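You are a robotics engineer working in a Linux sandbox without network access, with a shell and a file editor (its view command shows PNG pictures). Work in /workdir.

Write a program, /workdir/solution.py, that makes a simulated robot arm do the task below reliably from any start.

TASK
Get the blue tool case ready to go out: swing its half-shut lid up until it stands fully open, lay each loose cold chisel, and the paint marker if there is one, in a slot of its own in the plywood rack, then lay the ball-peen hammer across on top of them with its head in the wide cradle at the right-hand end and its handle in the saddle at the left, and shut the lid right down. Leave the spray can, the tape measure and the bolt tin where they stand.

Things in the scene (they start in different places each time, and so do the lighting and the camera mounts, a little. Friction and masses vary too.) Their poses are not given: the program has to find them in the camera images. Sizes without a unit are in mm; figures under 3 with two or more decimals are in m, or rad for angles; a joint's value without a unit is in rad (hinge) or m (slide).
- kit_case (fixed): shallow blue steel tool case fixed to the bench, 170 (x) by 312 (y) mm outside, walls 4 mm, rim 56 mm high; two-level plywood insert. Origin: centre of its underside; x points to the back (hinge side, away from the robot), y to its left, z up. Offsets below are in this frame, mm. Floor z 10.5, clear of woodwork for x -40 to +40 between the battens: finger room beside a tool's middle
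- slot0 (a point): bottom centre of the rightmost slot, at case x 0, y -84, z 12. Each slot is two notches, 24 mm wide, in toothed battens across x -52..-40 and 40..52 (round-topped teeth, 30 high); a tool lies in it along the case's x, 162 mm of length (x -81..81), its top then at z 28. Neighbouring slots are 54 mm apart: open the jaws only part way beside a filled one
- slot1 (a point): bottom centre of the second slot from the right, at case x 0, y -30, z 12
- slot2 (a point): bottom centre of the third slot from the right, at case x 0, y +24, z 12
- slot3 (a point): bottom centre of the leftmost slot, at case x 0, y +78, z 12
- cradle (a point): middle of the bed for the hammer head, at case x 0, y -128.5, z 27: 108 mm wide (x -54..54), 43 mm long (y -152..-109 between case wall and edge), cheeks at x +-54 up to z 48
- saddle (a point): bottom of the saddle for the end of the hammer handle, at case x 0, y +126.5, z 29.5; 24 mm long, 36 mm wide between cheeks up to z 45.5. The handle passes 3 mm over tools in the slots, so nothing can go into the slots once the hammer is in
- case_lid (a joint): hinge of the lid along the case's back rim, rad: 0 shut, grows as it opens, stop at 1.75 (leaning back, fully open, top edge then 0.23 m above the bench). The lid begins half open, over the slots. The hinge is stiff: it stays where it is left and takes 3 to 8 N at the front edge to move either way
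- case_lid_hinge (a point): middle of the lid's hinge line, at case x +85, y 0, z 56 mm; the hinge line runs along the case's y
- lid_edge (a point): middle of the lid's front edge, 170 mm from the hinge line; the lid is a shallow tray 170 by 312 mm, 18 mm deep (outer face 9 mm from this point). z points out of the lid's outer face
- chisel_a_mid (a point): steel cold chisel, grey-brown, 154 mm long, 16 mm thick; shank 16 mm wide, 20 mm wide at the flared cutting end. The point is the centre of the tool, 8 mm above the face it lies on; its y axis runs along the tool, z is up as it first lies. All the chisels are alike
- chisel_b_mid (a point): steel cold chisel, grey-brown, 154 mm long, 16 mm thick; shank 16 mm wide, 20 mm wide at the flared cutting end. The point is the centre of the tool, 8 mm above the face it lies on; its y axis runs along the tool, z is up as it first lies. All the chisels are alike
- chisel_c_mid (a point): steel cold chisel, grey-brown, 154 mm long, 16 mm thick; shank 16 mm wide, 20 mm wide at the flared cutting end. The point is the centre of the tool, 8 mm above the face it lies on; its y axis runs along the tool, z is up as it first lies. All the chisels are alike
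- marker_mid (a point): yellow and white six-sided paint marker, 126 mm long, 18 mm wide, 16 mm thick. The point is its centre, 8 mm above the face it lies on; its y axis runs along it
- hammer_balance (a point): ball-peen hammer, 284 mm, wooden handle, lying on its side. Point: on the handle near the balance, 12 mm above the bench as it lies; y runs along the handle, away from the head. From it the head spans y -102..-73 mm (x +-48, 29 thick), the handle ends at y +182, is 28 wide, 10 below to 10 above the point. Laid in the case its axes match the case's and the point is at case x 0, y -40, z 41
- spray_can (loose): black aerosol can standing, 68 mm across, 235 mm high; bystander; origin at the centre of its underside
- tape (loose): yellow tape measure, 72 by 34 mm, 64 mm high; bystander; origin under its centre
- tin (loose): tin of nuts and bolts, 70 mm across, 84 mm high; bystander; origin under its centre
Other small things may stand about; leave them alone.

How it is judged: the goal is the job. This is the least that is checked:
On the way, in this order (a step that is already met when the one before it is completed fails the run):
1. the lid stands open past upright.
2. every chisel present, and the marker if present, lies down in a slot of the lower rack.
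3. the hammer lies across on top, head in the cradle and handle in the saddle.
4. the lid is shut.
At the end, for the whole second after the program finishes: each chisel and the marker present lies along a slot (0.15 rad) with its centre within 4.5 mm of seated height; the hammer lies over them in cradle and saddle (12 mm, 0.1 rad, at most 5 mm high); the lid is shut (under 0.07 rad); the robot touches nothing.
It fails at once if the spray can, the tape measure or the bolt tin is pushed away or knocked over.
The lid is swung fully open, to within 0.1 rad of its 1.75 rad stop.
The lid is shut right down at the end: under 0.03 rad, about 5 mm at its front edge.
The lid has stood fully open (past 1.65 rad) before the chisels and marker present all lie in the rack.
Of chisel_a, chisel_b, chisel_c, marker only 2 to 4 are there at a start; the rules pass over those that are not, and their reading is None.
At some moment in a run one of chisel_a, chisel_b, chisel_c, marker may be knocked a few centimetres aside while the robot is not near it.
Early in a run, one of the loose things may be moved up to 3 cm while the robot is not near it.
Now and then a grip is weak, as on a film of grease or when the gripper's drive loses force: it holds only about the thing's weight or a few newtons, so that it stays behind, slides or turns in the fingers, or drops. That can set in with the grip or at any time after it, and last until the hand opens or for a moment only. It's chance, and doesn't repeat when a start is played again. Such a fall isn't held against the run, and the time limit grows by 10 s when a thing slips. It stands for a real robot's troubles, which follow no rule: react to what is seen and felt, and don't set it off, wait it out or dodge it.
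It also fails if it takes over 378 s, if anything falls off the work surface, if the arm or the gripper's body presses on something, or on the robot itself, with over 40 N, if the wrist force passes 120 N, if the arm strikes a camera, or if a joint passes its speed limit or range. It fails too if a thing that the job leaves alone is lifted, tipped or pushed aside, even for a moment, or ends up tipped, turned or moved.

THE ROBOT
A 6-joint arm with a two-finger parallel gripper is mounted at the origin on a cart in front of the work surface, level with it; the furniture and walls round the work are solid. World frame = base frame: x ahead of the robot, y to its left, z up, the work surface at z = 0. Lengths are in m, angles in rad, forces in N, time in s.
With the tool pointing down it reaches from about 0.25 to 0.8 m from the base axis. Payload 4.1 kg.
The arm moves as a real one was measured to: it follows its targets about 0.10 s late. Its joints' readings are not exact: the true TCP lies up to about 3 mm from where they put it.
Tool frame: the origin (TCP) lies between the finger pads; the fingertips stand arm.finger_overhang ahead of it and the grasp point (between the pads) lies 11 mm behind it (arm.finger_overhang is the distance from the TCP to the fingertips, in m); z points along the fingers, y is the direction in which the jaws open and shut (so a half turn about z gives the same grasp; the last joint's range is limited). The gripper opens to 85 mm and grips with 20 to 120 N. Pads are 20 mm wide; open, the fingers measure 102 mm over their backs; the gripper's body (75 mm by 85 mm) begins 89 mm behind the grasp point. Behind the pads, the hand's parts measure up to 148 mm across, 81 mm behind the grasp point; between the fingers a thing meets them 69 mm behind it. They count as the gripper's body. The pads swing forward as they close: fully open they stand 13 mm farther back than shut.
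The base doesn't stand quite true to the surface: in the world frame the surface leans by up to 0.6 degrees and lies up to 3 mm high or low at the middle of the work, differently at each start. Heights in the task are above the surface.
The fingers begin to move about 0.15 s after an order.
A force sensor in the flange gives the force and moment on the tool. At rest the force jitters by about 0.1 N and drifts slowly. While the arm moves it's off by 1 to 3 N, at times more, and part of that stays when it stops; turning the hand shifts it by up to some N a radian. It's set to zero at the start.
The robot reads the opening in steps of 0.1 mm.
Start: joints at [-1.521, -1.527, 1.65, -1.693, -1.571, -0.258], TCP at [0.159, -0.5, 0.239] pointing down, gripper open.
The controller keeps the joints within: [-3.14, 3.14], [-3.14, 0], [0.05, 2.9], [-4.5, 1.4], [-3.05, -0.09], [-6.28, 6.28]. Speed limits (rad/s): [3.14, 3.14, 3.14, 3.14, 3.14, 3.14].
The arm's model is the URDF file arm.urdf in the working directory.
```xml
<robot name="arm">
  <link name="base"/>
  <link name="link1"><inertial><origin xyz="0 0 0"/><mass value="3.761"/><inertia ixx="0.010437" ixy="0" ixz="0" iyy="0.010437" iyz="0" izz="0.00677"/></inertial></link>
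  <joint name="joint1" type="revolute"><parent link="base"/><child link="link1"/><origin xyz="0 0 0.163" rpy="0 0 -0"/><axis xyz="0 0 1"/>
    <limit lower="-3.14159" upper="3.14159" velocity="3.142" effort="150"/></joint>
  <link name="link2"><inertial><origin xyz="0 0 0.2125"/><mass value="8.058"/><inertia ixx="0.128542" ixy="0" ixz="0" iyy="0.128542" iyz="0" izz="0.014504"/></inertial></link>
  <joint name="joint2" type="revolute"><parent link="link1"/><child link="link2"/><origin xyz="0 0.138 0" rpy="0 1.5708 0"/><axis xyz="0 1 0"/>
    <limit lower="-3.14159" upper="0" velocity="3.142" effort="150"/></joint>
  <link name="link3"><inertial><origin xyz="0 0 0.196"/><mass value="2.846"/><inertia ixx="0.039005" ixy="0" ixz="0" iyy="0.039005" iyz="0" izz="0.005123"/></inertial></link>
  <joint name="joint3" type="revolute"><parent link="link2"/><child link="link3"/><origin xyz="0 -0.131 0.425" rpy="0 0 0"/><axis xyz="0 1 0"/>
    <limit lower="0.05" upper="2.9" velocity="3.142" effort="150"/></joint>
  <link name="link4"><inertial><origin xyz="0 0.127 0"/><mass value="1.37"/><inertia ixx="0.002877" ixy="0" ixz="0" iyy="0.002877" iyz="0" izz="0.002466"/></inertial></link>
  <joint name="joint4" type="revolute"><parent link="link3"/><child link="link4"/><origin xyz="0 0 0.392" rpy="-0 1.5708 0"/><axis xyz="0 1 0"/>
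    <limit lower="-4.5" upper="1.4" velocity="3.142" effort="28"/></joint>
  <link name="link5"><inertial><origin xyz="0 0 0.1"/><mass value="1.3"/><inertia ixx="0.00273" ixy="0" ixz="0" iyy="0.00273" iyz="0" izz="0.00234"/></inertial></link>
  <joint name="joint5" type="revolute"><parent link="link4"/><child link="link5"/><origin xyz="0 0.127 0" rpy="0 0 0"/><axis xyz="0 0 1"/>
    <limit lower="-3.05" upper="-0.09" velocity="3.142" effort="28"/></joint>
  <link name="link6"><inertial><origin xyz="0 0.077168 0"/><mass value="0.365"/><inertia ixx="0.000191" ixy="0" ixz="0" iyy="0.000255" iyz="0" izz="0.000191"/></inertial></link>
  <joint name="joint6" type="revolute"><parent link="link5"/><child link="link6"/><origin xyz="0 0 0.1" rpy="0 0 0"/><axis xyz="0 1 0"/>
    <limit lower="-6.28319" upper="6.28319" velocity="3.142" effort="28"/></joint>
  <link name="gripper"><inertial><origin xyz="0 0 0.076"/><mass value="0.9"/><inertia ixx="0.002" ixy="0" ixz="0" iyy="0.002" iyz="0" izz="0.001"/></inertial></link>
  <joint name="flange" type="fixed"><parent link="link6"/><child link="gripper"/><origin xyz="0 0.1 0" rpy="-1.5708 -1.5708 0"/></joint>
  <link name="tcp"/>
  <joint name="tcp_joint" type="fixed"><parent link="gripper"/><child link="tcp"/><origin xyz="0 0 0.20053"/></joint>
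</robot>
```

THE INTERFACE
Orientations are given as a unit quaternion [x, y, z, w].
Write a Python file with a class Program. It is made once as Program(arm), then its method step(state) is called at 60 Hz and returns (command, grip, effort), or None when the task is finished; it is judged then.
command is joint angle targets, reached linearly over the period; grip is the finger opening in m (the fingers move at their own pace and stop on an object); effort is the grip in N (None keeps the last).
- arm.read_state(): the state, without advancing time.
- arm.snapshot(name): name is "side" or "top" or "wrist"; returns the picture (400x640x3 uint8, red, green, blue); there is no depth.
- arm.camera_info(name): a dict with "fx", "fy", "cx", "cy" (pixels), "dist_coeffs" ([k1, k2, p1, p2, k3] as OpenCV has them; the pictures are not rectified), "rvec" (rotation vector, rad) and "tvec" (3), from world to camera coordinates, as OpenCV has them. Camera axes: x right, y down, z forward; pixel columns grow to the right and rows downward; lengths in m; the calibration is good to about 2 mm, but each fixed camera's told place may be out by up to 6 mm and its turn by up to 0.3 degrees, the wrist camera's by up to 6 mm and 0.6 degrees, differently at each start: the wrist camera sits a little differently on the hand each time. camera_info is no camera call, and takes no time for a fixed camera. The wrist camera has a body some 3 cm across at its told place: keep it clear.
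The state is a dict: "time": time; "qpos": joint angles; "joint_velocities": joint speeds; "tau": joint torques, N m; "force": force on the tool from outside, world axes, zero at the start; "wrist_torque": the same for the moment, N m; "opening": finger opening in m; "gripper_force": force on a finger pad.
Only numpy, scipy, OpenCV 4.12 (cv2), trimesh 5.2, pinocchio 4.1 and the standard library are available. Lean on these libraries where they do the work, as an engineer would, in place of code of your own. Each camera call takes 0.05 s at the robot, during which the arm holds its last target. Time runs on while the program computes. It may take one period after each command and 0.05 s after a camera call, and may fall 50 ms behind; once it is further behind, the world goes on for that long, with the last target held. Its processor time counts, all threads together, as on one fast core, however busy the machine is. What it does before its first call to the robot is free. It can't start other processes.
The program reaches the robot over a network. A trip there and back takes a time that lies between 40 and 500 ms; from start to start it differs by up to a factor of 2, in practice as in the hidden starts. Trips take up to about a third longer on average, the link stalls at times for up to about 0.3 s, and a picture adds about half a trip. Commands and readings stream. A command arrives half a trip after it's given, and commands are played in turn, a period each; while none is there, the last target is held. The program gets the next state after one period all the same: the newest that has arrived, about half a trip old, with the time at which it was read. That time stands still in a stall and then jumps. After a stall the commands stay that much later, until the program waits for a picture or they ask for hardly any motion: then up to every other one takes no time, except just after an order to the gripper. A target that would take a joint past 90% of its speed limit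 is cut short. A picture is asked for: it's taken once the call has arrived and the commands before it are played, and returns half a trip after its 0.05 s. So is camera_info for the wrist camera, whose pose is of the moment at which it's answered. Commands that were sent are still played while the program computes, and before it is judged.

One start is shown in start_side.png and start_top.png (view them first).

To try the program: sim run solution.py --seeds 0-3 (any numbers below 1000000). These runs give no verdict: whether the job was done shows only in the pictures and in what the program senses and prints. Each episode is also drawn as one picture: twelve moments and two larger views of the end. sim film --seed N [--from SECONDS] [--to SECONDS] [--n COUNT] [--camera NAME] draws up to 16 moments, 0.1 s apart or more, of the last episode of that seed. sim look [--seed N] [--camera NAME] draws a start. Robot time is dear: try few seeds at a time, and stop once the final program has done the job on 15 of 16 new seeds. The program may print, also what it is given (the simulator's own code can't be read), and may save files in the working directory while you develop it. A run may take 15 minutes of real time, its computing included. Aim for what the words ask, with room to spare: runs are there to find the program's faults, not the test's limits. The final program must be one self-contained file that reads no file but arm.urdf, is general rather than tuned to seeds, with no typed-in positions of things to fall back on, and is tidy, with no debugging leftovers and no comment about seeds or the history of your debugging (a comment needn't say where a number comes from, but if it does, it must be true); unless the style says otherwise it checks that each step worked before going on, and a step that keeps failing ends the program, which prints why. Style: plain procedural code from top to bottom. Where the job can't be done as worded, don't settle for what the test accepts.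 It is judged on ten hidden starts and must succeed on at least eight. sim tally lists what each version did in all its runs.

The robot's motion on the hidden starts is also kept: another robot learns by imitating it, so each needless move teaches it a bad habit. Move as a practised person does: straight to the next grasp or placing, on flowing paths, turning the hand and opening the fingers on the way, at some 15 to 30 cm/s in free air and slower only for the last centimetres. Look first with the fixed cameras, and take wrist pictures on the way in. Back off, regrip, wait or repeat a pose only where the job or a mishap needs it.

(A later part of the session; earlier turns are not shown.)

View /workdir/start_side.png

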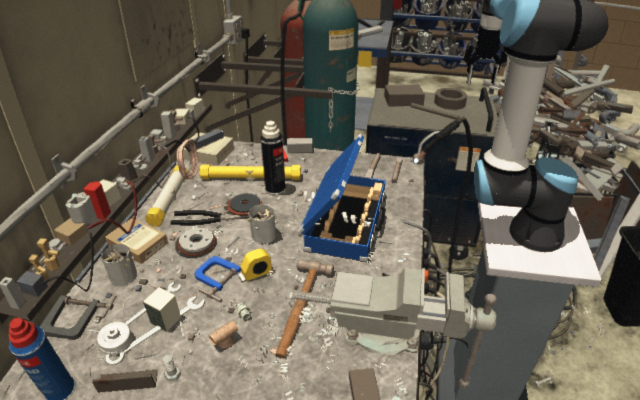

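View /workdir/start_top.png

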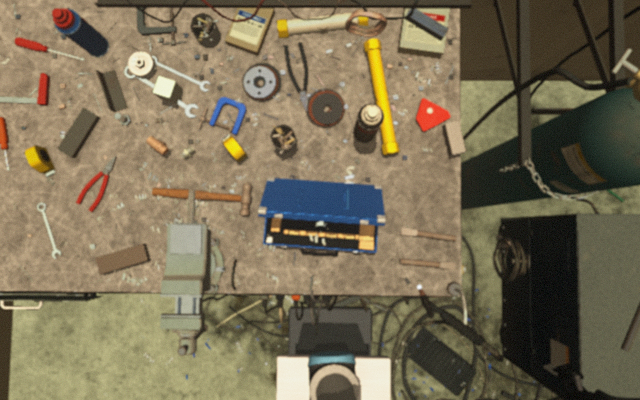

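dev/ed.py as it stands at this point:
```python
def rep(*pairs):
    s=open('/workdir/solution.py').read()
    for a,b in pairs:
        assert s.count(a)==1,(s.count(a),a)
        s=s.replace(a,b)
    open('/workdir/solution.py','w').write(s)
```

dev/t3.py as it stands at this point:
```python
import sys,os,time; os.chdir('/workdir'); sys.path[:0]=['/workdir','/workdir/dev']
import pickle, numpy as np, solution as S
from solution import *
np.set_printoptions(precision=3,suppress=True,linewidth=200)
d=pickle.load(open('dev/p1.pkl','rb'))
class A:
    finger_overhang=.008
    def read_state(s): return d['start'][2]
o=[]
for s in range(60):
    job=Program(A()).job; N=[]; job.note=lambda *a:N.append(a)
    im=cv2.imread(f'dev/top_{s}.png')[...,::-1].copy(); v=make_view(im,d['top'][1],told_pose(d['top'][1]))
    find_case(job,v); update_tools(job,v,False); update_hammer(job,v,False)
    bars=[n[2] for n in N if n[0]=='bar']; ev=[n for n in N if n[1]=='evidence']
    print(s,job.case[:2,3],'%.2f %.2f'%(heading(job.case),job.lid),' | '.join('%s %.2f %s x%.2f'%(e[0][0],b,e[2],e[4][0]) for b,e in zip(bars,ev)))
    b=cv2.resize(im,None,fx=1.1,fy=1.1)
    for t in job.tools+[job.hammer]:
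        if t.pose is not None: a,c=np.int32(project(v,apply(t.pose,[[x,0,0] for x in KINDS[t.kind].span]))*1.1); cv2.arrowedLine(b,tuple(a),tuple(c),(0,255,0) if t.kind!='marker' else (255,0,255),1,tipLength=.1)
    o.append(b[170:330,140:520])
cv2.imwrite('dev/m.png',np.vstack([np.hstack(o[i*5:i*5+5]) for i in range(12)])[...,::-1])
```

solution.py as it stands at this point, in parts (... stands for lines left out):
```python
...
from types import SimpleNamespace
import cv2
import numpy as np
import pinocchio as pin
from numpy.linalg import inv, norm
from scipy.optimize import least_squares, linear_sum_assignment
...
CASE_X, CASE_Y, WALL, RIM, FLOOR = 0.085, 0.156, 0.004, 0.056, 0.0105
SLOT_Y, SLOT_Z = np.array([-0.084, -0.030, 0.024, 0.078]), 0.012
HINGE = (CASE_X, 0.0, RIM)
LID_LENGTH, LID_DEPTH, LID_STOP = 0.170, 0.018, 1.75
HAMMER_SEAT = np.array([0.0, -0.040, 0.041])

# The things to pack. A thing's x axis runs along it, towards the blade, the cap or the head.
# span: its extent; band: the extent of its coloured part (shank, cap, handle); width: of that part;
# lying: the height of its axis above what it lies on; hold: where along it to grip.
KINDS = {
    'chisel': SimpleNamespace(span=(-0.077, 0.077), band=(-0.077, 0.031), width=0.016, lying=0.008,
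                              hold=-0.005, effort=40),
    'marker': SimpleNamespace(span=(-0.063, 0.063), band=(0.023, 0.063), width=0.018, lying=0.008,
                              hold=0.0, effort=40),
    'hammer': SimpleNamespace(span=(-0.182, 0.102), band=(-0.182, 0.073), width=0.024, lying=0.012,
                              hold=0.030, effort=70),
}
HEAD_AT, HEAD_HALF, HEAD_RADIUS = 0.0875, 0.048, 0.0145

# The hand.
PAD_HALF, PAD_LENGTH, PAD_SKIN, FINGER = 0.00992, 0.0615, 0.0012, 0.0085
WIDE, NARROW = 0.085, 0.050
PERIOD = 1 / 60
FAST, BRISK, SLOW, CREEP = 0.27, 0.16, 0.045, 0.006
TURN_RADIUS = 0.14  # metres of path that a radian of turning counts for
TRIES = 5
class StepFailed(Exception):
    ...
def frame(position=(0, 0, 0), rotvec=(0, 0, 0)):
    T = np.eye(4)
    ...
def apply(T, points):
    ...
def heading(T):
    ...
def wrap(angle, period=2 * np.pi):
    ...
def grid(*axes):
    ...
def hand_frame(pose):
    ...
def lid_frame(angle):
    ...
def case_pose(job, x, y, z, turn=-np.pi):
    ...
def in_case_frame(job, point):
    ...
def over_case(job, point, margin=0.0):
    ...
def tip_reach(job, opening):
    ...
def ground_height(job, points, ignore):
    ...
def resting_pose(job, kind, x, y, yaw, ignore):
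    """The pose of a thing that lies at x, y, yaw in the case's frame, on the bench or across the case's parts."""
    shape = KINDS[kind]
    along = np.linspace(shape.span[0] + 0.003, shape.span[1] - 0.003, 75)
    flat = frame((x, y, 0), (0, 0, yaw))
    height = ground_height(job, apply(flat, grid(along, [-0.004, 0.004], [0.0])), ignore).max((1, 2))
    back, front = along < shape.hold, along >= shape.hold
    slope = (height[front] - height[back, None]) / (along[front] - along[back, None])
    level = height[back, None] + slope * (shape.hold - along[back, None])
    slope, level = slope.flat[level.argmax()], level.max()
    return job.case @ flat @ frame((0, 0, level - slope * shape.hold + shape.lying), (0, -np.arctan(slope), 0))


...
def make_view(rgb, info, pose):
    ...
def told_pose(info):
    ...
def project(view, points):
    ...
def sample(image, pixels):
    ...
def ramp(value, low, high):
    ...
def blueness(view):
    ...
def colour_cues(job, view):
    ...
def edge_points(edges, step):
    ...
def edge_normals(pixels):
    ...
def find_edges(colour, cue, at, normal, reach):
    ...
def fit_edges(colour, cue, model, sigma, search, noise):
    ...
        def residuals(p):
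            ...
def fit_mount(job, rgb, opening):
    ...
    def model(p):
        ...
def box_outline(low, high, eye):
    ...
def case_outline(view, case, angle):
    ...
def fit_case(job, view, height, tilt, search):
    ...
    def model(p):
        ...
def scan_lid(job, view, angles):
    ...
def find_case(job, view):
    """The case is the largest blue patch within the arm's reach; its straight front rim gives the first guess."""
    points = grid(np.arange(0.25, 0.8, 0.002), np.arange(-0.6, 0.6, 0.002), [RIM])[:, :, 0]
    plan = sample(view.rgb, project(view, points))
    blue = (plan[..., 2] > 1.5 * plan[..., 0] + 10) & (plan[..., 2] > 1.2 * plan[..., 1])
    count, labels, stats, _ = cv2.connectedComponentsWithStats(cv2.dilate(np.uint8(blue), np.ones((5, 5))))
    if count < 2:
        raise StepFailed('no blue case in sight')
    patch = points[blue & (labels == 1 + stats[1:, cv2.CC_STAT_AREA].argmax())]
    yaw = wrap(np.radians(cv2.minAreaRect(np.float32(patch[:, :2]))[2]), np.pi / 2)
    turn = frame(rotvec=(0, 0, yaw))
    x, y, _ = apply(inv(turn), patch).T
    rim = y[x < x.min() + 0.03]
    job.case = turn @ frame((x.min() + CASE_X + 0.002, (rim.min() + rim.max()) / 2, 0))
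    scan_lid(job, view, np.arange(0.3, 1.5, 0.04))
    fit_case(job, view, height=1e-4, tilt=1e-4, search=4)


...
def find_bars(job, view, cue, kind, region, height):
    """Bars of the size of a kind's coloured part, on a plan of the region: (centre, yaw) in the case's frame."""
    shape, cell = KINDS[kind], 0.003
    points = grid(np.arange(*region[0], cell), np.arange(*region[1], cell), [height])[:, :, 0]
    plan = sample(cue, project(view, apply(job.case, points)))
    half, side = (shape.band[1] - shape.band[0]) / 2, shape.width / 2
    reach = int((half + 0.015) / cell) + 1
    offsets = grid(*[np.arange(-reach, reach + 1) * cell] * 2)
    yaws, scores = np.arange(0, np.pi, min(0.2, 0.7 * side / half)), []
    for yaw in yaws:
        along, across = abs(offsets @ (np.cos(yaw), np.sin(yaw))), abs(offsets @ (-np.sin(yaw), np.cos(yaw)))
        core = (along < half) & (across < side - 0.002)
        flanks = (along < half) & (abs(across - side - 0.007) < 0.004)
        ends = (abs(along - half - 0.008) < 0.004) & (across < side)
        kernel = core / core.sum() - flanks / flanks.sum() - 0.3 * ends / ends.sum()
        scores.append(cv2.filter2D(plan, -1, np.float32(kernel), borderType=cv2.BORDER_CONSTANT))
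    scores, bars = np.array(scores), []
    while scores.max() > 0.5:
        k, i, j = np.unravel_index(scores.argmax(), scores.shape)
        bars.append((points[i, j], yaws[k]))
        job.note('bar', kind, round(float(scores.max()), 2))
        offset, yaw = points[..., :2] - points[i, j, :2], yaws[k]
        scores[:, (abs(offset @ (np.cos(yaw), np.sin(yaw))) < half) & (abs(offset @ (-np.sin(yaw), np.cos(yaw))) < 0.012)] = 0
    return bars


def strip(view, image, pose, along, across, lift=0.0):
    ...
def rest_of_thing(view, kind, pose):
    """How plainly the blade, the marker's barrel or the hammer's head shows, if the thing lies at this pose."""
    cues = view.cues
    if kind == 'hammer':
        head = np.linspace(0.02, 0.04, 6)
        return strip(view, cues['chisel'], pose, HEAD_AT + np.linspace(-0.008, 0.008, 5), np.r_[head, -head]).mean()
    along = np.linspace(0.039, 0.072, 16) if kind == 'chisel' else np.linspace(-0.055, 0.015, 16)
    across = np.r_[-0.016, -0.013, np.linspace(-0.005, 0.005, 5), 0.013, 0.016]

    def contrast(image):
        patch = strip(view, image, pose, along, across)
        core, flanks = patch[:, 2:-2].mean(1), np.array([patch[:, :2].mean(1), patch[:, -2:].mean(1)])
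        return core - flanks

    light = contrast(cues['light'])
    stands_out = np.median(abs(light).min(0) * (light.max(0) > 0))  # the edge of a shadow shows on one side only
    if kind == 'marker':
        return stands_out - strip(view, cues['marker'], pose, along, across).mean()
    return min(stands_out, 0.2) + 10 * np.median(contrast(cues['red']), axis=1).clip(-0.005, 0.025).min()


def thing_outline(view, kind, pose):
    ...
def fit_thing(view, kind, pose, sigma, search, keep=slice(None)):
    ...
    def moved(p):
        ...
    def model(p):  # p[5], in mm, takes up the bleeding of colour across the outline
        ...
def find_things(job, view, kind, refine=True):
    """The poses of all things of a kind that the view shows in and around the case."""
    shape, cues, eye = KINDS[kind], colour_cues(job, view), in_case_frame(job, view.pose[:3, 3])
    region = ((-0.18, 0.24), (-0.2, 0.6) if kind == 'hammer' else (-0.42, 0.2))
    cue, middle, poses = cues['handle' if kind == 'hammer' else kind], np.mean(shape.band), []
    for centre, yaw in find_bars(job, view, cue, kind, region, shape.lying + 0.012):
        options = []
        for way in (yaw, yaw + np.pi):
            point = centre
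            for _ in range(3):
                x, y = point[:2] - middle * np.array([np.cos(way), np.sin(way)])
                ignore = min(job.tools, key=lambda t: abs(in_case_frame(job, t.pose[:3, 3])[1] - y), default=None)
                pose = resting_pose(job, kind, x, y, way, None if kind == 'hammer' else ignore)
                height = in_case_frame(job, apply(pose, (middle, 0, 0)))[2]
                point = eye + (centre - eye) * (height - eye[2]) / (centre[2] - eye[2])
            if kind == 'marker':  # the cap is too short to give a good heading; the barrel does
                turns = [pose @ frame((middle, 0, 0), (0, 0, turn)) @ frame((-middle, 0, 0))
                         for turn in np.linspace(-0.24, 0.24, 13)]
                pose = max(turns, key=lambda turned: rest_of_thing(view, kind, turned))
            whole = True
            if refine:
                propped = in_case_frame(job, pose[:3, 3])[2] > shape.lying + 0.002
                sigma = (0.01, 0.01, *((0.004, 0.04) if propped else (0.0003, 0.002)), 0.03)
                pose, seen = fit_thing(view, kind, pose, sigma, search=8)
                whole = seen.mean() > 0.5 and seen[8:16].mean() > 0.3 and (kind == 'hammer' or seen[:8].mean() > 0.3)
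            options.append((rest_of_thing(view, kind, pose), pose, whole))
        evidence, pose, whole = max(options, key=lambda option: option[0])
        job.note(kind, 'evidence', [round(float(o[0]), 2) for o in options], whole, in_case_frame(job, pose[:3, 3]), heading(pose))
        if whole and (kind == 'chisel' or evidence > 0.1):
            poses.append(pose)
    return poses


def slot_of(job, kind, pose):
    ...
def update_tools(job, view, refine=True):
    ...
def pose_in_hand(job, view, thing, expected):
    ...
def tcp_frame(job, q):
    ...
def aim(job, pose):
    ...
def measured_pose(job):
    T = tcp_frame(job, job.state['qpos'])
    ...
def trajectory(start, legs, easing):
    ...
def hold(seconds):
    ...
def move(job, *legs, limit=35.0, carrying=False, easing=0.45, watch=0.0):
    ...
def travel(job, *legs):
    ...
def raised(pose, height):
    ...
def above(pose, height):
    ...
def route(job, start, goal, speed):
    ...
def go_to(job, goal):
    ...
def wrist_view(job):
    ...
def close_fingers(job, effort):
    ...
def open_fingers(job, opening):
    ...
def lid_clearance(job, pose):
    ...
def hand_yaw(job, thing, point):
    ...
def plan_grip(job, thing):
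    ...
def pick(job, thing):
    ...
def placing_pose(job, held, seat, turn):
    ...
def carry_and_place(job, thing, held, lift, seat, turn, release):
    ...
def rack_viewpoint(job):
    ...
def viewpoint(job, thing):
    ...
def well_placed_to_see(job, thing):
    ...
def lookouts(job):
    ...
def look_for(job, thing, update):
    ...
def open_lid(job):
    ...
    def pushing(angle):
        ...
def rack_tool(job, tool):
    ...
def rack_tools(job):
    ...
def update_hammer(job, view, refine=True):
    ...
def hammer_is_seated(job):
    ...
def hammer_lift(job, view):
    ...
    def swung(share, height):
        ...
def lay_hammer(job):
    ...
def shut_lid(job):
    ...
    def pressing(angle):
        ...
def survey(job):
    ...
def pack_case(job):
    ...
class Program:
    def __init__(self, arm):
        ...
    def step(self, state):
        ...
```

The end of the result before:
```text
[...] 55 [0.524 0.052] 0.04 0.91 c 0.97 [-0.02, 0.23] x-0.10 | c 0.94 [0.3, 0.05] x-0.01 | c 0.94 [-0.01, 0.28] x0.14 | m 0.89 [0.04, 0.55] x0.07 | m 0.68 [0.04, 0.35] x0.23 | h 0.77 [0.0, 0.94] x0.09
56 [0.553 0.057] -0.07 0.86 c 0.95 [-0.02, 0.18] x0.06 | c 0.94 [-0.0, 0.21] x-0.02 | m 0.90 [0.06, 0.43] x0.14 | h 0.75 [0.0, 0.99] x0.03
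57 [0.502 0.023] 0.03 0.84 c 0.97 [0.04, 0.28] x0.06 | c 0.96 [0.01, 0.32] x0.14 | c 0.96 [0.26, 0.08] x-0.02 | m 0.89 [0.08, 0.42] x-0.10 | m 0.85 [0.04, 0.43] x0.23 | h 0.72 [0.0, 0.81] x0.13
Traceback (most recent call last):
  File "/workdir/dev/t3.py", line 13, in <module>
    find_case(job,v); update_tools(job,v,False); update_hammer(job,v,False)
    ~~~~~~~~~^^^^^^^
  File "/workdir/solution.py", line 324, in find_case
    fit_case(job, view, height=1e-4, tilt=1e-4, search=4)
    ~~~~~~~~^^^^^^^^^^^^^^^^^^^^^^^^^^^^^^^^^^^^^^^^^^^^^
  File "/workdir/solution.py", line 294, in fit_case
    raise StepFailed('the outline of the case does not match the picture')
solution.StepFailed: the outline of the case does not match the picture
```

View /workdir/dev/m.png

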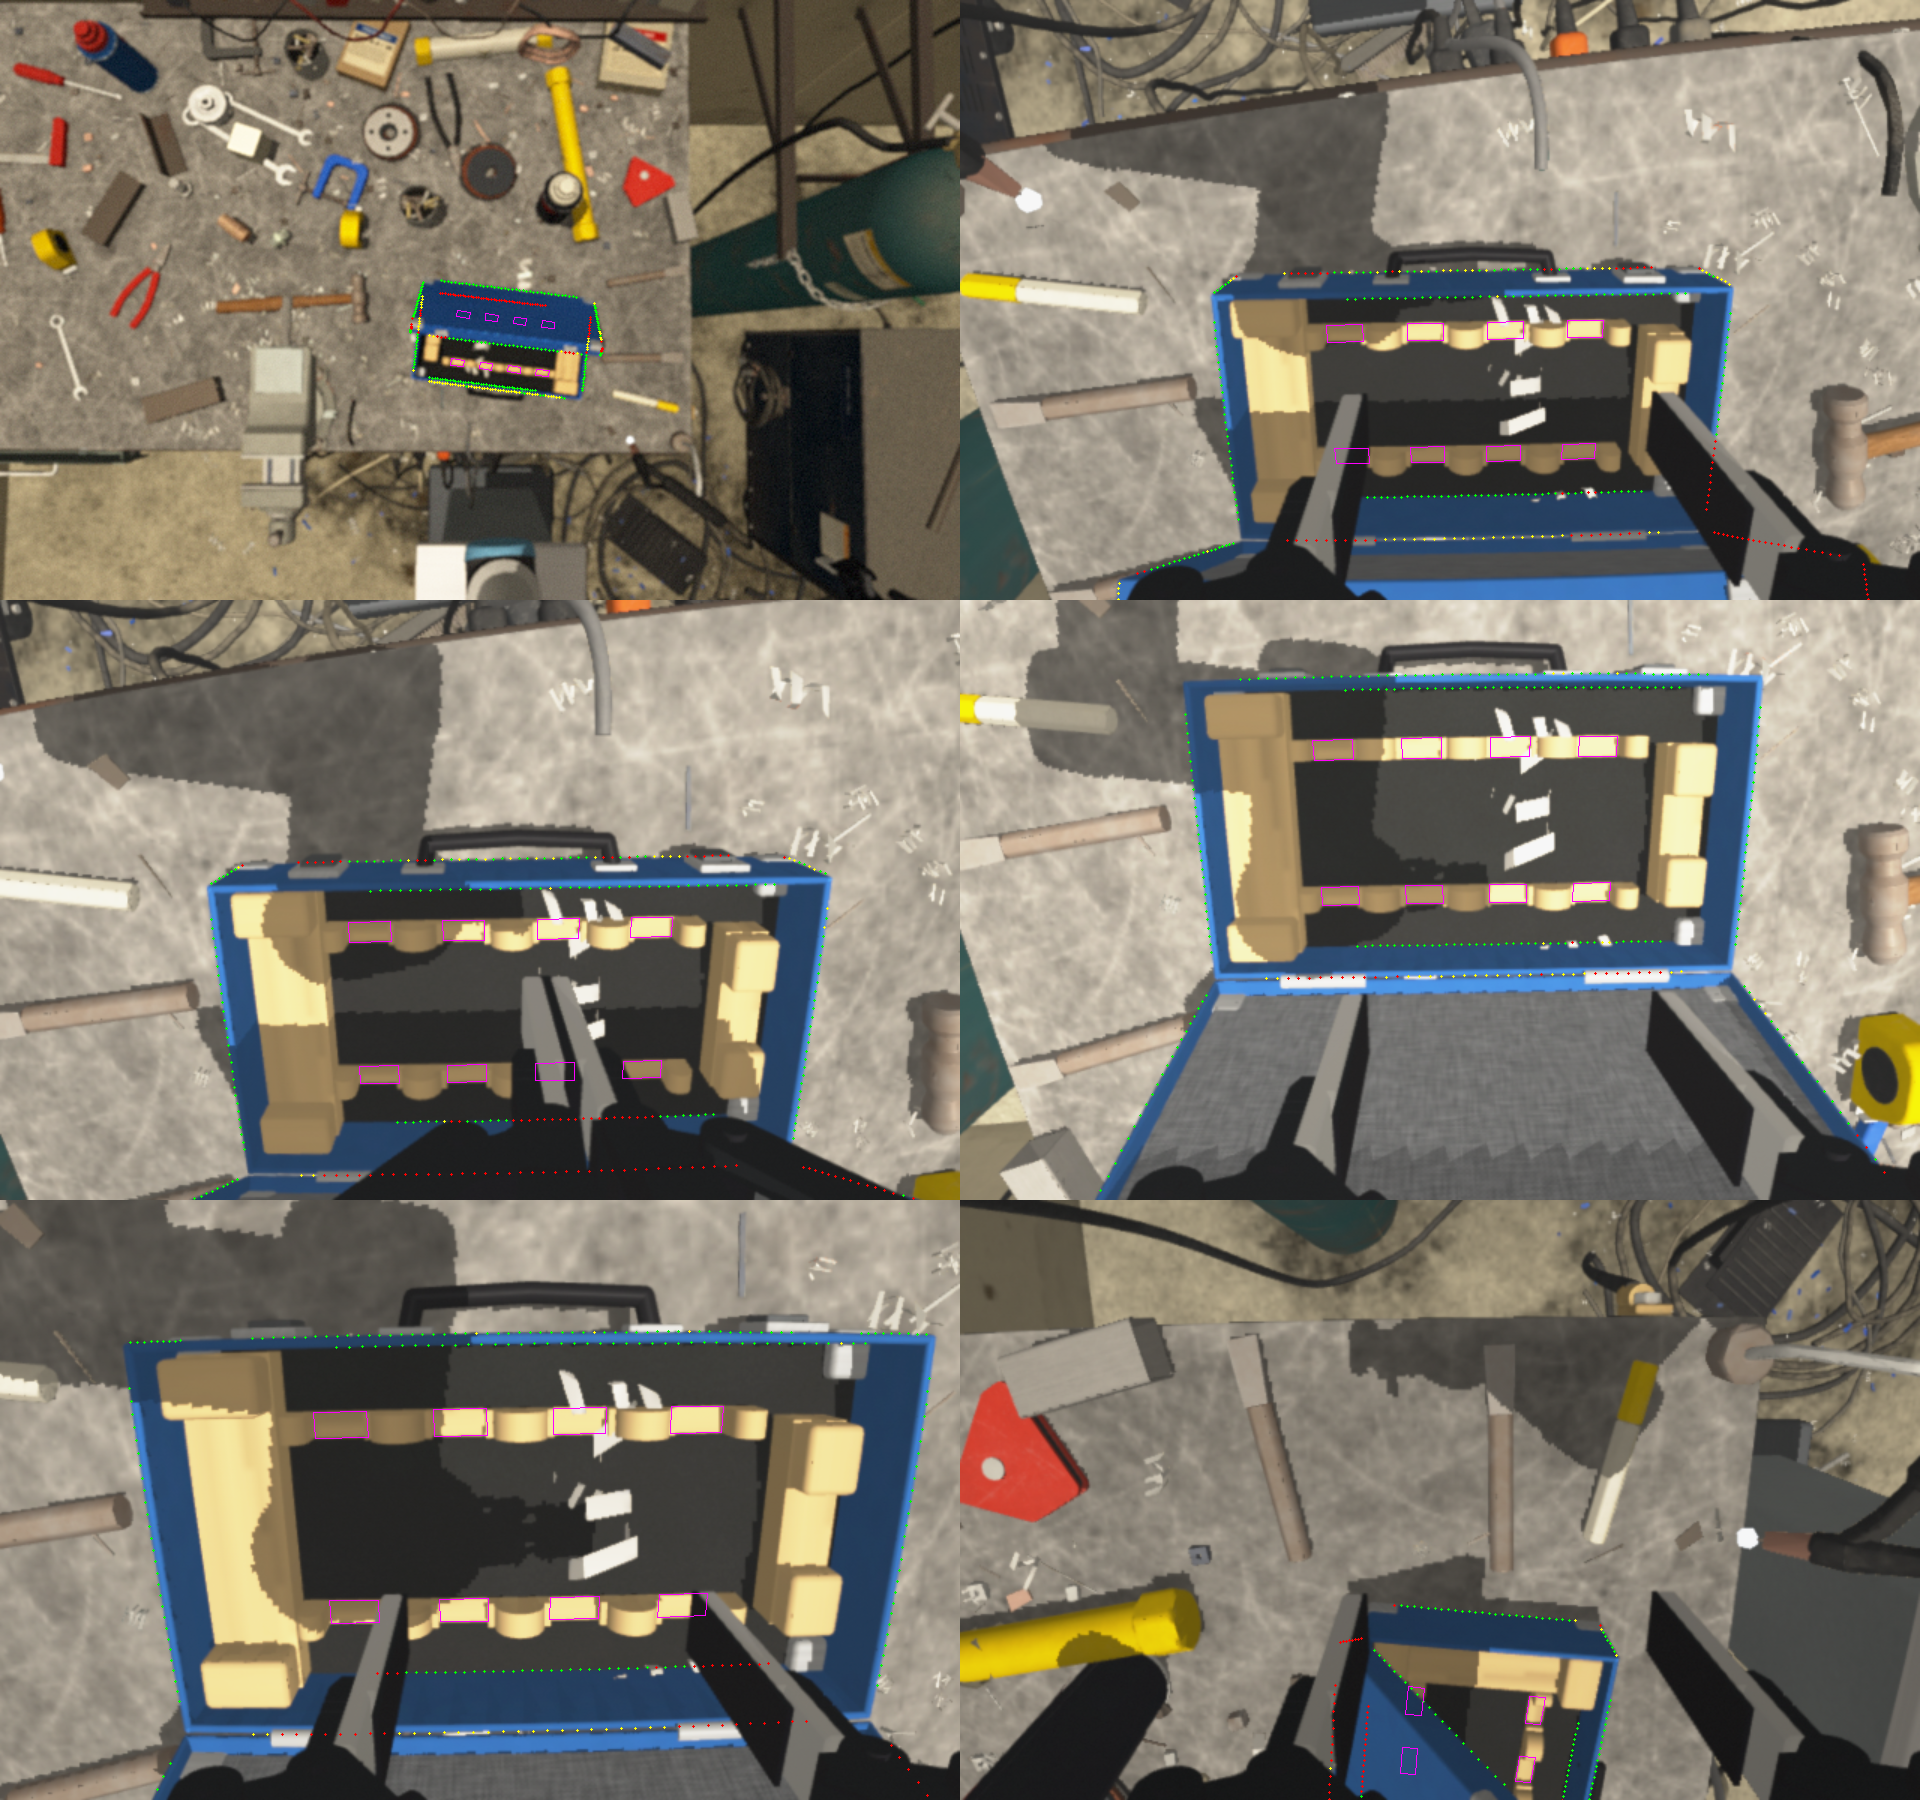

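```bash
cd /workdir/dev; python3 - <<'E'
from ed import rep
rep(("its straight front rim gives","the lid's straight back edge gives"),
("""    rim = y[x < x.min() + 0.03]
    job.case = turn @ frame((x.min() + CASE_X + 0.002, (rim.min() + rim.max()) / 2, 0))
""","""    back = y[x > x.max() - 0.04]
    job.case = turn @ frame((x.max() - CASE_X - LID_DEPTH, (back.min() + back.max()) / 2, 0))
"""),
("""    shape, cell = KINDS[kind], 0.003
    points = grid(np.arange(*region[0], cell), np.arange(*region[1], cell), [height])[:, :, 0]
    plan = sample(cue, project(view, apply(job.case, points)))
    half, side = (shape.band[1] - shape.band[0]) / 2, shape.width / 2
    reach = int((half + 0.015) / cell) + 1
""","""    shape = KINDS[kind]
    half, side = (shape.band[1] - shape.band[0]) / 2, shape.width / 2
    cell = 0.005 if kind == 'hammer' else 0.0033
    reach = int((half + 0.015) / cell) + 1
    points = grid(*[np.arange(low - reach * cell, high + reach * cell, cell) for low, high in region], [height])[:, :, 0]
    plan = sample(cue, project(view, apply(job.case, points)))
    points = points[reach:-reach, reach:-reach]
"""),
("""cv2.filter2D(plan, -1, np.float32(kernel), borderType=cv2.BORDER_CONSTANT))""","""cv2.filter2D(plan, -1, np.float32(kernel))[reach:-reach, reach:-reach])"""),
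("while scores.max() > 0.5:","while scores.max() > shape.match:"),
("hold=-0.005, effort=40","hold=-0.005, effort=40, match=0.65"),
("hold=0.0, effort=40","hold=0.0, effort=40, match=0.6"),
("hold=0.030, effort=70","hold=0.030, effort=70, match=0.4"),
("region = ((-0.18, 0.24), (-0.2, 0.6) if kind == 'hammer' else (-0.42, 0.2))","region = ((-0.19, 0.22), (-0.1, 0.52) if kind == 'hammer' else (-0.39, 0.18))"),
("""        return stands_out - strip(view, cues['marker'], pose, along, across).mean()
""","""        beside_cap = strip(view, cues['light'], pose, [0.012, 0.018, 0.028, 0.034], across[2:-2]).mean(1)
        darker = max(0.0, beside_cap[2:].mean() - beside_cap[:2].mean())
        return min(stands_out, 0.4) - 0.5 * darker - strip(view, cues['marker'], pose, along, across).mean()
"""))
E
python3 t3.py
```

View /workdir/dev/m.png

```text
0 [0.534 0.003] -0.11 1.03 c 0.96 [-0.02, 0.33] x0.16 | c 0.94 [-0.05, 0.27] x0.00 | m 0.86 [-0.11, 0.4] x-0.08 | h 0.70 [0.0, 0.88] x0.04
1 [0.544 0.055] 0.02 0.99 c 0.95 [0.01, 0.31] x0.14 | m 0.86 [-0.11, 0.4] x-0.11 | h 0.77 [0.0, 0.96] x0.09 | h 0.41 [0.22, 0.06] x0.13
2 [0.548 0.033] 0.04 0.80 c 0.97 [0.0, 0.27] x0.12 | m 0.85 [-0.07, 0.4] x-0.12 | h 0.65 [0.0, 0.93] x0.08
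3 [0.561 0.022] 0.11 0.78 c 0.94 [0.03, 0.17] x-0.14 | c 0.93 [0.25, -0.04] x0.09 | m 0.85 [-0.13, 0.4] x-0.06 | h 0.72 [0.0, 0.99] x0.12
4 [0.53  0.059] -0.00 0.97 c 0.95 [0.01, 0.24] x0.05 | c 0.91 [0.02, 0.08] x-0.11 | m 0.83 [-0.1, 0.36] x-0.03 | h 0.73 [0.0, 0.99] x0.04 | h 0.43 [0.63, 0.0] x0.04
5 [0.531 0.028] 0.00 0.98 c 0.95 [0.15, 0.08] x-0.02 | c 0.95 [0.01, 0.23] x0.14 | m 0.78 [-0.16, 0.3] x-0.09 | h 0.68 [0.0, 0.76] x0.07
6 [0.549 0.019] 0.09 0.87 c 0.95 [0.0, 0.31] x-0.05 | c 0.95 [-0.01, 0.21] x-0.14 | m 0.77 [-0.15, 0.38] x0.10 | h 0.70 [0.0, 0.91] x0.11
7 [0.545 0.044] -0.09 1.03 c 0.95 [-0.02, 0.31] x0.00 | c 0.94 [0.06, 0.17] x0.10 | c 0.89 [0.28, -0.0] x-0.07 | m 0.87 [-0.08, 0.4] x0.18 | h 0.82 [0.0, 0.92] x0.06
8 [0.538 0.024] -0.04 0.92 c 0.94 [0.03, 0.12] x-0.09 | c 0.93 [0.04, 0.12] x0.16 | h 0.70 [0.0, 0.94] x0.06
9 [ 0.55  -0.004] 0.08 0.87 c 0.96 [0.01, 0.29] x0.09 | c 0.95 [-0.05, 0.08] x-0.06 | h 0.74 [0.0, 0.8] x0.11
10 [0.546 0.069] -0.06 1.08 c 0.93 [0.01, 0.23] x0.16 | m 0.79 [0.21, 0.4] x0.08 | h 0.61 [0.0, 0.95] x0.05
11 [0.511 0.045] -0.10 0.97 c 0.96 [-0.03, 0.29] x0.08 | c 0.92 [0.0, 0.27] x0.17 | m 0.90 [-0.21, 0.4] x0.01 | h 0.76 [0.0, 0.93] x0.06
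12 [0.531 0.065] -0.09 0.85 c 0.93 [0.0, 0.2] x0.17 | m 0.81 [0.21, 0.39] x0.08 | h 0.76 [0.0, 0.94] x0.08
13 [0.56  0.003] 0.07 0.75 c 0.94 [-0.01, 0.27] x0.11 | m 0.83 [-0.08, 0.4] x-0.12 | h 0.69 [0.0, 0.96] x0.11
14 [0.535 0.02 ] 0.12 1.00 c 0.98 [0.27, 0.03] x0.02 | c 0.96 [0.02, 0.28] x0.10 | m 0.88 [-0.11, 0.39] x-0.15 | h 0.70 [0.0, 0.95] x0.08
15 [0.533 0.03 ] 0.10 0.79 c 0.95 [-0.02, 0.22] x0.03 | c 0.94 [-0.02, 0.25] x-0.05 | c 0.91 [0.08, 0.15] x-0.14 | h 0.65 [0.0, 0.9] x0.12
16 [0.555 0.026] -0.10 1.02 c 0.95 [0.02, 0.26] x0.08 | c 0.87 [0.19, -0.01] x-0.09 | h 0.74 [0.0, 0.99] x0.04
17 [0.567 0.   ] -0.06 0.86 c 0.95 [-0.01, 0.27] x0.05 | c 0.95 [0.18, 0.01] x0.13 | m 0.85 [-0.15, 0.4] x-0.01 | h 0.66 [0.0, 0.91] x0.04
18 [0.525 0.021] 0.04 0.86 c 0.93 [-0.05, 0.25] x-0.02 | c 0.92 [0.25, -0.02] x0.05 | c 0.92 [0.0, 0.18] x-0.11 | m 0.87 [-0.14, 0.4] x0.13 | h 0.68 [0.0, 0.88] x0.11
19 [0.558 0.062] -0.04 1.05 c 0.96 [0.23, -0.01] x-0.02 | m 0.83 [0.19, 0.4] x0.05 | h 0.60 [0.0, 0.59] x0.05
20 [0.522 0.066] 0.01 0.79 c 0.95 [0.01, 0.17] x0.16 | c 0.88 [-0.02, 0.26] x0.00 | c 0.86 [0.12, 0.04] x-0.07 | m 0.69 [-0.01, 0.33] x0.08 | h 0.70 [0.0, 0.88] x0.09 | h 0.42 [0.44, 0.0] x0.04
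21 [0.523 0.042] -0.08 0.97 c 0.97 [0.0, 0.29] x-0.11 | c 0.96 [0.02, 0.28] x0.15 | c 0.94 [0.22, -0.04] x0.05 | m 0.84 [-0.1, 0.4] x-0.02 | h 0.61 [0.0, 0.91] x0.06
22 [0.543 0.028] -0.08 0.96 c 0.94 [0.15, 0.15] x0.05 | m 0.86 [-0.09, 0.4] x0.12 | h 0.71 [0.0, 0.71] x0.03 | h 0.41 [0.15, 0.0] x-0.00
23 [0.546 0.068] 0.05 0.87 c 0.97 [-0.02, 0.28] x0.12 | m 0.86 [-0.15, 0.38] x-0.04 | h 0.72 [0.0, 0.93] x0.12
24 [0.541 0.013] -0.00 0.93 c 0.96 [0.2, -0.0] x0.14 | c 0.94 [0.22, 0.3] x-0.01 | c 0.93 [0.02, 0.14] x0.05 | m 0.82 [-0.08, 0.33] x-0.10 | h 0.74 [0.0, 0.89] x0.09
25 [0.549 0.039] -0.06 0.79 c 0.89 [0.29, -0.05] x0.05 | c 0.87 [0.05, 0.25] x0.13 | h 0.69 [0.0, 0.95] x0.07
26 [0.542 0.05 ] 0.11 0.80 c 0.97 [-0.02, 0.32] x0.09 | c 0.95 [-0.01, 0.28] x-0.06 | c 0.93 [0.11, 0.0] x-0.15 | m 0.84 [0.15, 0.4] x0.01 | h 0.68 [0.0, 0.71] x0.10
27 [0.539 0.06 ] -0.10 1.03 c 0.96 [0.02, 0.16] x0.09 | c 0.94 [0.02, 0.27] x0.01 | c 0.93 [0.22, -0.02] x0.17 | h 0.76 [0.0, 0.8] x0.07
28 [0.553 0.066] -0.09 0.79 c 0.95 [0.26, 0.28] x0.16 | c 0.94 [0.01, 0.21] x-0.00 | m 0.85 [-0.1, 0.4] x-0.09 | h 0.73 [0.0, 0.99] x0.05
29 [0.513 0.018] -0.03 1.00 c 0.96 [0.02, 0.23] x0.07 | c 0.95 [0.3, 0.04] x-0.01 | c 0.94 [0.01, 0.12] x0.14 | h 0.69 [0.0, 0.85] x0.08
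30 [0.534 0.047] -0.09 0.94 c 0.95 [-0.04, 0.21] x0.18 | c 0.94 [-0.0, 0.18] x0.09 | c 0.93 [0.11, 0.01] x0.01 | m 0.82 [-0.11, 0.4] x-0.08 | h 0.65 [0.0, 0.94] x0.06 | h 0.41 [0.78, 0.0] x0.06
31 [0.558 0.016] -0.01 0.99 c 0.97 [-0.03, 0.19] x0.03 | c 0.91 [0.01, 0.11] x-0.13 | m 0.87 [-0.14, 0.4] x-0.04 | h 0.75 [0.0, 0.8] x0.08
32 [0.535 0.05 ] 0.09 0.80 c 0.95 [-0.0, 0.29] x0.02 | c 0.94 [0.28, 0.05] x-0.14 | m 0.81 [-0.05, 0.34] x-0.05 | h 0.76 [0.0, 0.96] x0.10 | h 0.40 [0.38, 0.0] x0.09
33 [0.514 0.021] -0.05 0.96 c 0.96 [0.01, 0.25] x0.07 | m 0.81 [0.01, 0.37] x-0.01 | h 0.73 [0.0, 0.9] x0.06
34 [0.531 0.049] 0.07 0.90 c 0.95 [0.2, -0.04] x0.14 | c 0.93 [0.0, 0.26] x0.06 | h 0.59 [0.0, 0.91] x0.12
35 [0.525 0.031] 0.11 0.81 c 0.91 [0.0, 0.19] x-0.04 | m 0.80 [-0.14, 0.4] x0.11 | h 0.61 [0.0, 0.85] x0.12
36 [0.513 0.029] 0.09 0.84 c 0.95 [-0.0, 0.3] x-0.04 | c 0.94 [0.2, -0.04] x0.12 | h 0.68 [0.0, 0.92] x0.11
37 [0.527 0.028] -0.08 1.05 c 0.95 [0.04, 0.24] x0.15 | c 0.94 [-0.02, 0.18] x-0.09 | m 0.85 [-0.13, 0.4] x-0.01 | h 0.73 [0.0, 0.96] x0.06
38 [0.52 0.01] 0.04 1.11 c 0.96 [-0.01, 0.21] x0.05 | c 0.95 [0.2, 0.05] x-0.13 | c 0.93 [-0.01, 0.25] x-0.04 | h 0.69 [0.0, 0.77] x0.09
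39 [ 0.535 -0.006] 0.02 1.07 c 0.98 [0.01, 0.22] x0.16 | c 0.96 [0.06, 0.18] x-0.10 | h 0.70 [0.0, 0.99] x0.09
40 [0.535 0.018] -0.10 1.10 c 0.97 [0.27, -0.04] x0.14 | c 0.95 [0.01, 0.2] x-0.10 | h 0.63 [0.0, 0.93] x0.05
41 [0.537 0.044] 0.08 1.06 c 0.92 [0.04, 0.1] x-0.15 | c 0.92 [0.05, 0.16] x0.01 | c 0.91 [0.21, -0.0] x-0.07 | m 0.72 [-0.09, 0.4] x0.08 | h 0.71 [0.0, 0.95] x0.08 | h 0.41 [0.63, 0.0] x0.13
42 [0.529 0.035] 0.02 0.81 c 0.94 [0.0, 0.31] x-0.12 | c 0.93 [-0.02, 0.33] x0.03 | c 0.93 [0.27, 0.01] x-0.05 | m 0.82 [-0.15, 0.4] x0.10 | h 0.65 [0.0, 0.94] x0.08
43 [0.53  0.031] 0.04 1.02 c 0.96 [0.01, 0.22] x0.15 | c 0.94 [0.15, -0.03] x-0.10 | c 0.92 [0.08, 0.16] x0.06 | m 0.84 [-0.07, 0.4] x-0.01 | h 0.71 [0.0, 0.88] x0.11
44 [0.554 0.017] 0.07 0.78 c 0.93 [0.06, 0.3] x0.02 | c 0.93 [0.03, 0.28] x0.10 | m 0.86 [-0.12, 0.4] x-0.14 | h 0.71 [0.0, 0.88] x0.08
45 [0.528 0.036] 0.09 0.93 c 0.93 [-0.0, 0.27] x-0.13 | c 0.91 [0.2, 0.07] x-0.05 | m 0.90 [-0.13, 0.4] x0.11 | h 0.76 [0.0, 0.93] x0.09
46 [0.538 0.013] 0.02 0.91 c 0.96 [0.23, 0.03] x0.07 | c 0.96 [0.03, 0.29] x0.15 | m 0.84 [-0.08, 0.38] x-0.02 | h 0.73 [0.0, 0.96] x0.09
47 [0.53 0.01] 0.01 0.81 c 0.95 [0.01, 0.27] x0.07 | c 0.94 [-0.03, 0.23] x0.15 | m 0.94 [-0.15, 0.4] x-0.01 | h 0.70 [0.0, 0.91] x0.09
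48 [0.52  0.033] 0.07 0.98 c 0.94 [-0.0, 0.19] x-0.04 | m 0.86 [-0.1, 0.4] x0.04 | h 0.73 [0.0, 0.89] x0.10 | h 0.40 [0.15, 0.05] x0.14
49 [0.531 0.008] -0.12 0.94 c 0.95 [-0.02, 0.14] x-0.08 | c 0.93 [0.34, -0.04] x0.16 | m 0.87 [-0.13, 0.4] x0.00 | h 0.68 [0.0, 0.96] x0.05
50 [0.522 0.02 ] -0.12 0.82 c 0.97 [0.26, 0.13] x0.17 | c 0.94 [0.05, 0.24] x-0.08 | c 0.94 [0.06, 0.2] x0.08 | m 0.89 [-0.1, 0.4] x0.01 | h 0.74 [0.0, 0.94] x0.05
51 [0.567 0.05 ] -0.11 0.77 c 0.97 [0.01, 0.14] x-0.10 | c 0.97 [0.06, 0.38] x-0.01 | m 0.87 [0.11, 0.4] x0.06 | h 0.79 [0.0, 0.89] x0.03
52 [0.541 0.04 ] -0.10 0.93 c 0.97 [0.06, 0.12] x-0.07 | c 0.97 [0.02, 0.35] x0.15 | c 0.94 [0.21, 0.04] x0.07 | h 0.67 [0.0, 0.98] x0.03
53 [ 0.525 -0.007] -0.01 1.03 c 0.97 [0.04, 0.37] x-0.01 | c 0.96 [0.18, -0.02] x-0.09 | m 0.87 [-0.16, 0.4] x0.15 | h 0.69 [0.0, 0.96] x0.09
54 [ 0.544 -0.01 ] 0.00 0.99 c 0.94 [0.04, 0.25] x-0.11 | m 0.81 [-0.12, 0.4] x0.04 | h 0.60 [0.0, 0.83] x0.08
55 [0.524 0.052] 0.04 0.91 c 0.98 [-0.03, 0.24] x-0.10 | c 0.96 [0.3, 0.07] x-0.02 | c 0.94 [-0.01, 0.22] x0.14 | m 0.88 [-0.13, 0.4] x0.07 | h 0.76 [0.0, 0.94] x0.09
56 [0.553 0.057] -0.08 0.86 c 0.93 [-0.02, 0.14] x0.06 | c 0.92 [0.03, 0.31] x-0.02 | m 0.87 [-0.07, 0.4] x0.14 | h 0.74 [0.0, 0.99] x0.03
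57 [0.502 0.023] 0.03 0.84 c 0.96 [0.04, 0.29] x0.06 | c 0.94 [-0.01, 0.36] x0.14 | c 0.94 [0.33, 0.08] x-0.02 | m 0.86 [-0.14, 0.4] x-0.11 | h 0.70 [0.0, 0.8] x0.13
58 [0.559 0.051] 0.06 1.03 c 0.92 [-0.0, 0.31] x-0.06 | m 0.81 [-0.08, 0.4] x0.09 | h 0.65 [0.0, 0.8] x0.10
59 [0.525 0.061] -0.00 0.82 c 0.96 [-0.02, 0.24] x0.13 | c 0.91 [0.13, -0.01] x-0.11 | m 0.86 [-0.1, 0.39] x-0.02 | h 0.71 [0.0, 0.91] x0.07
```

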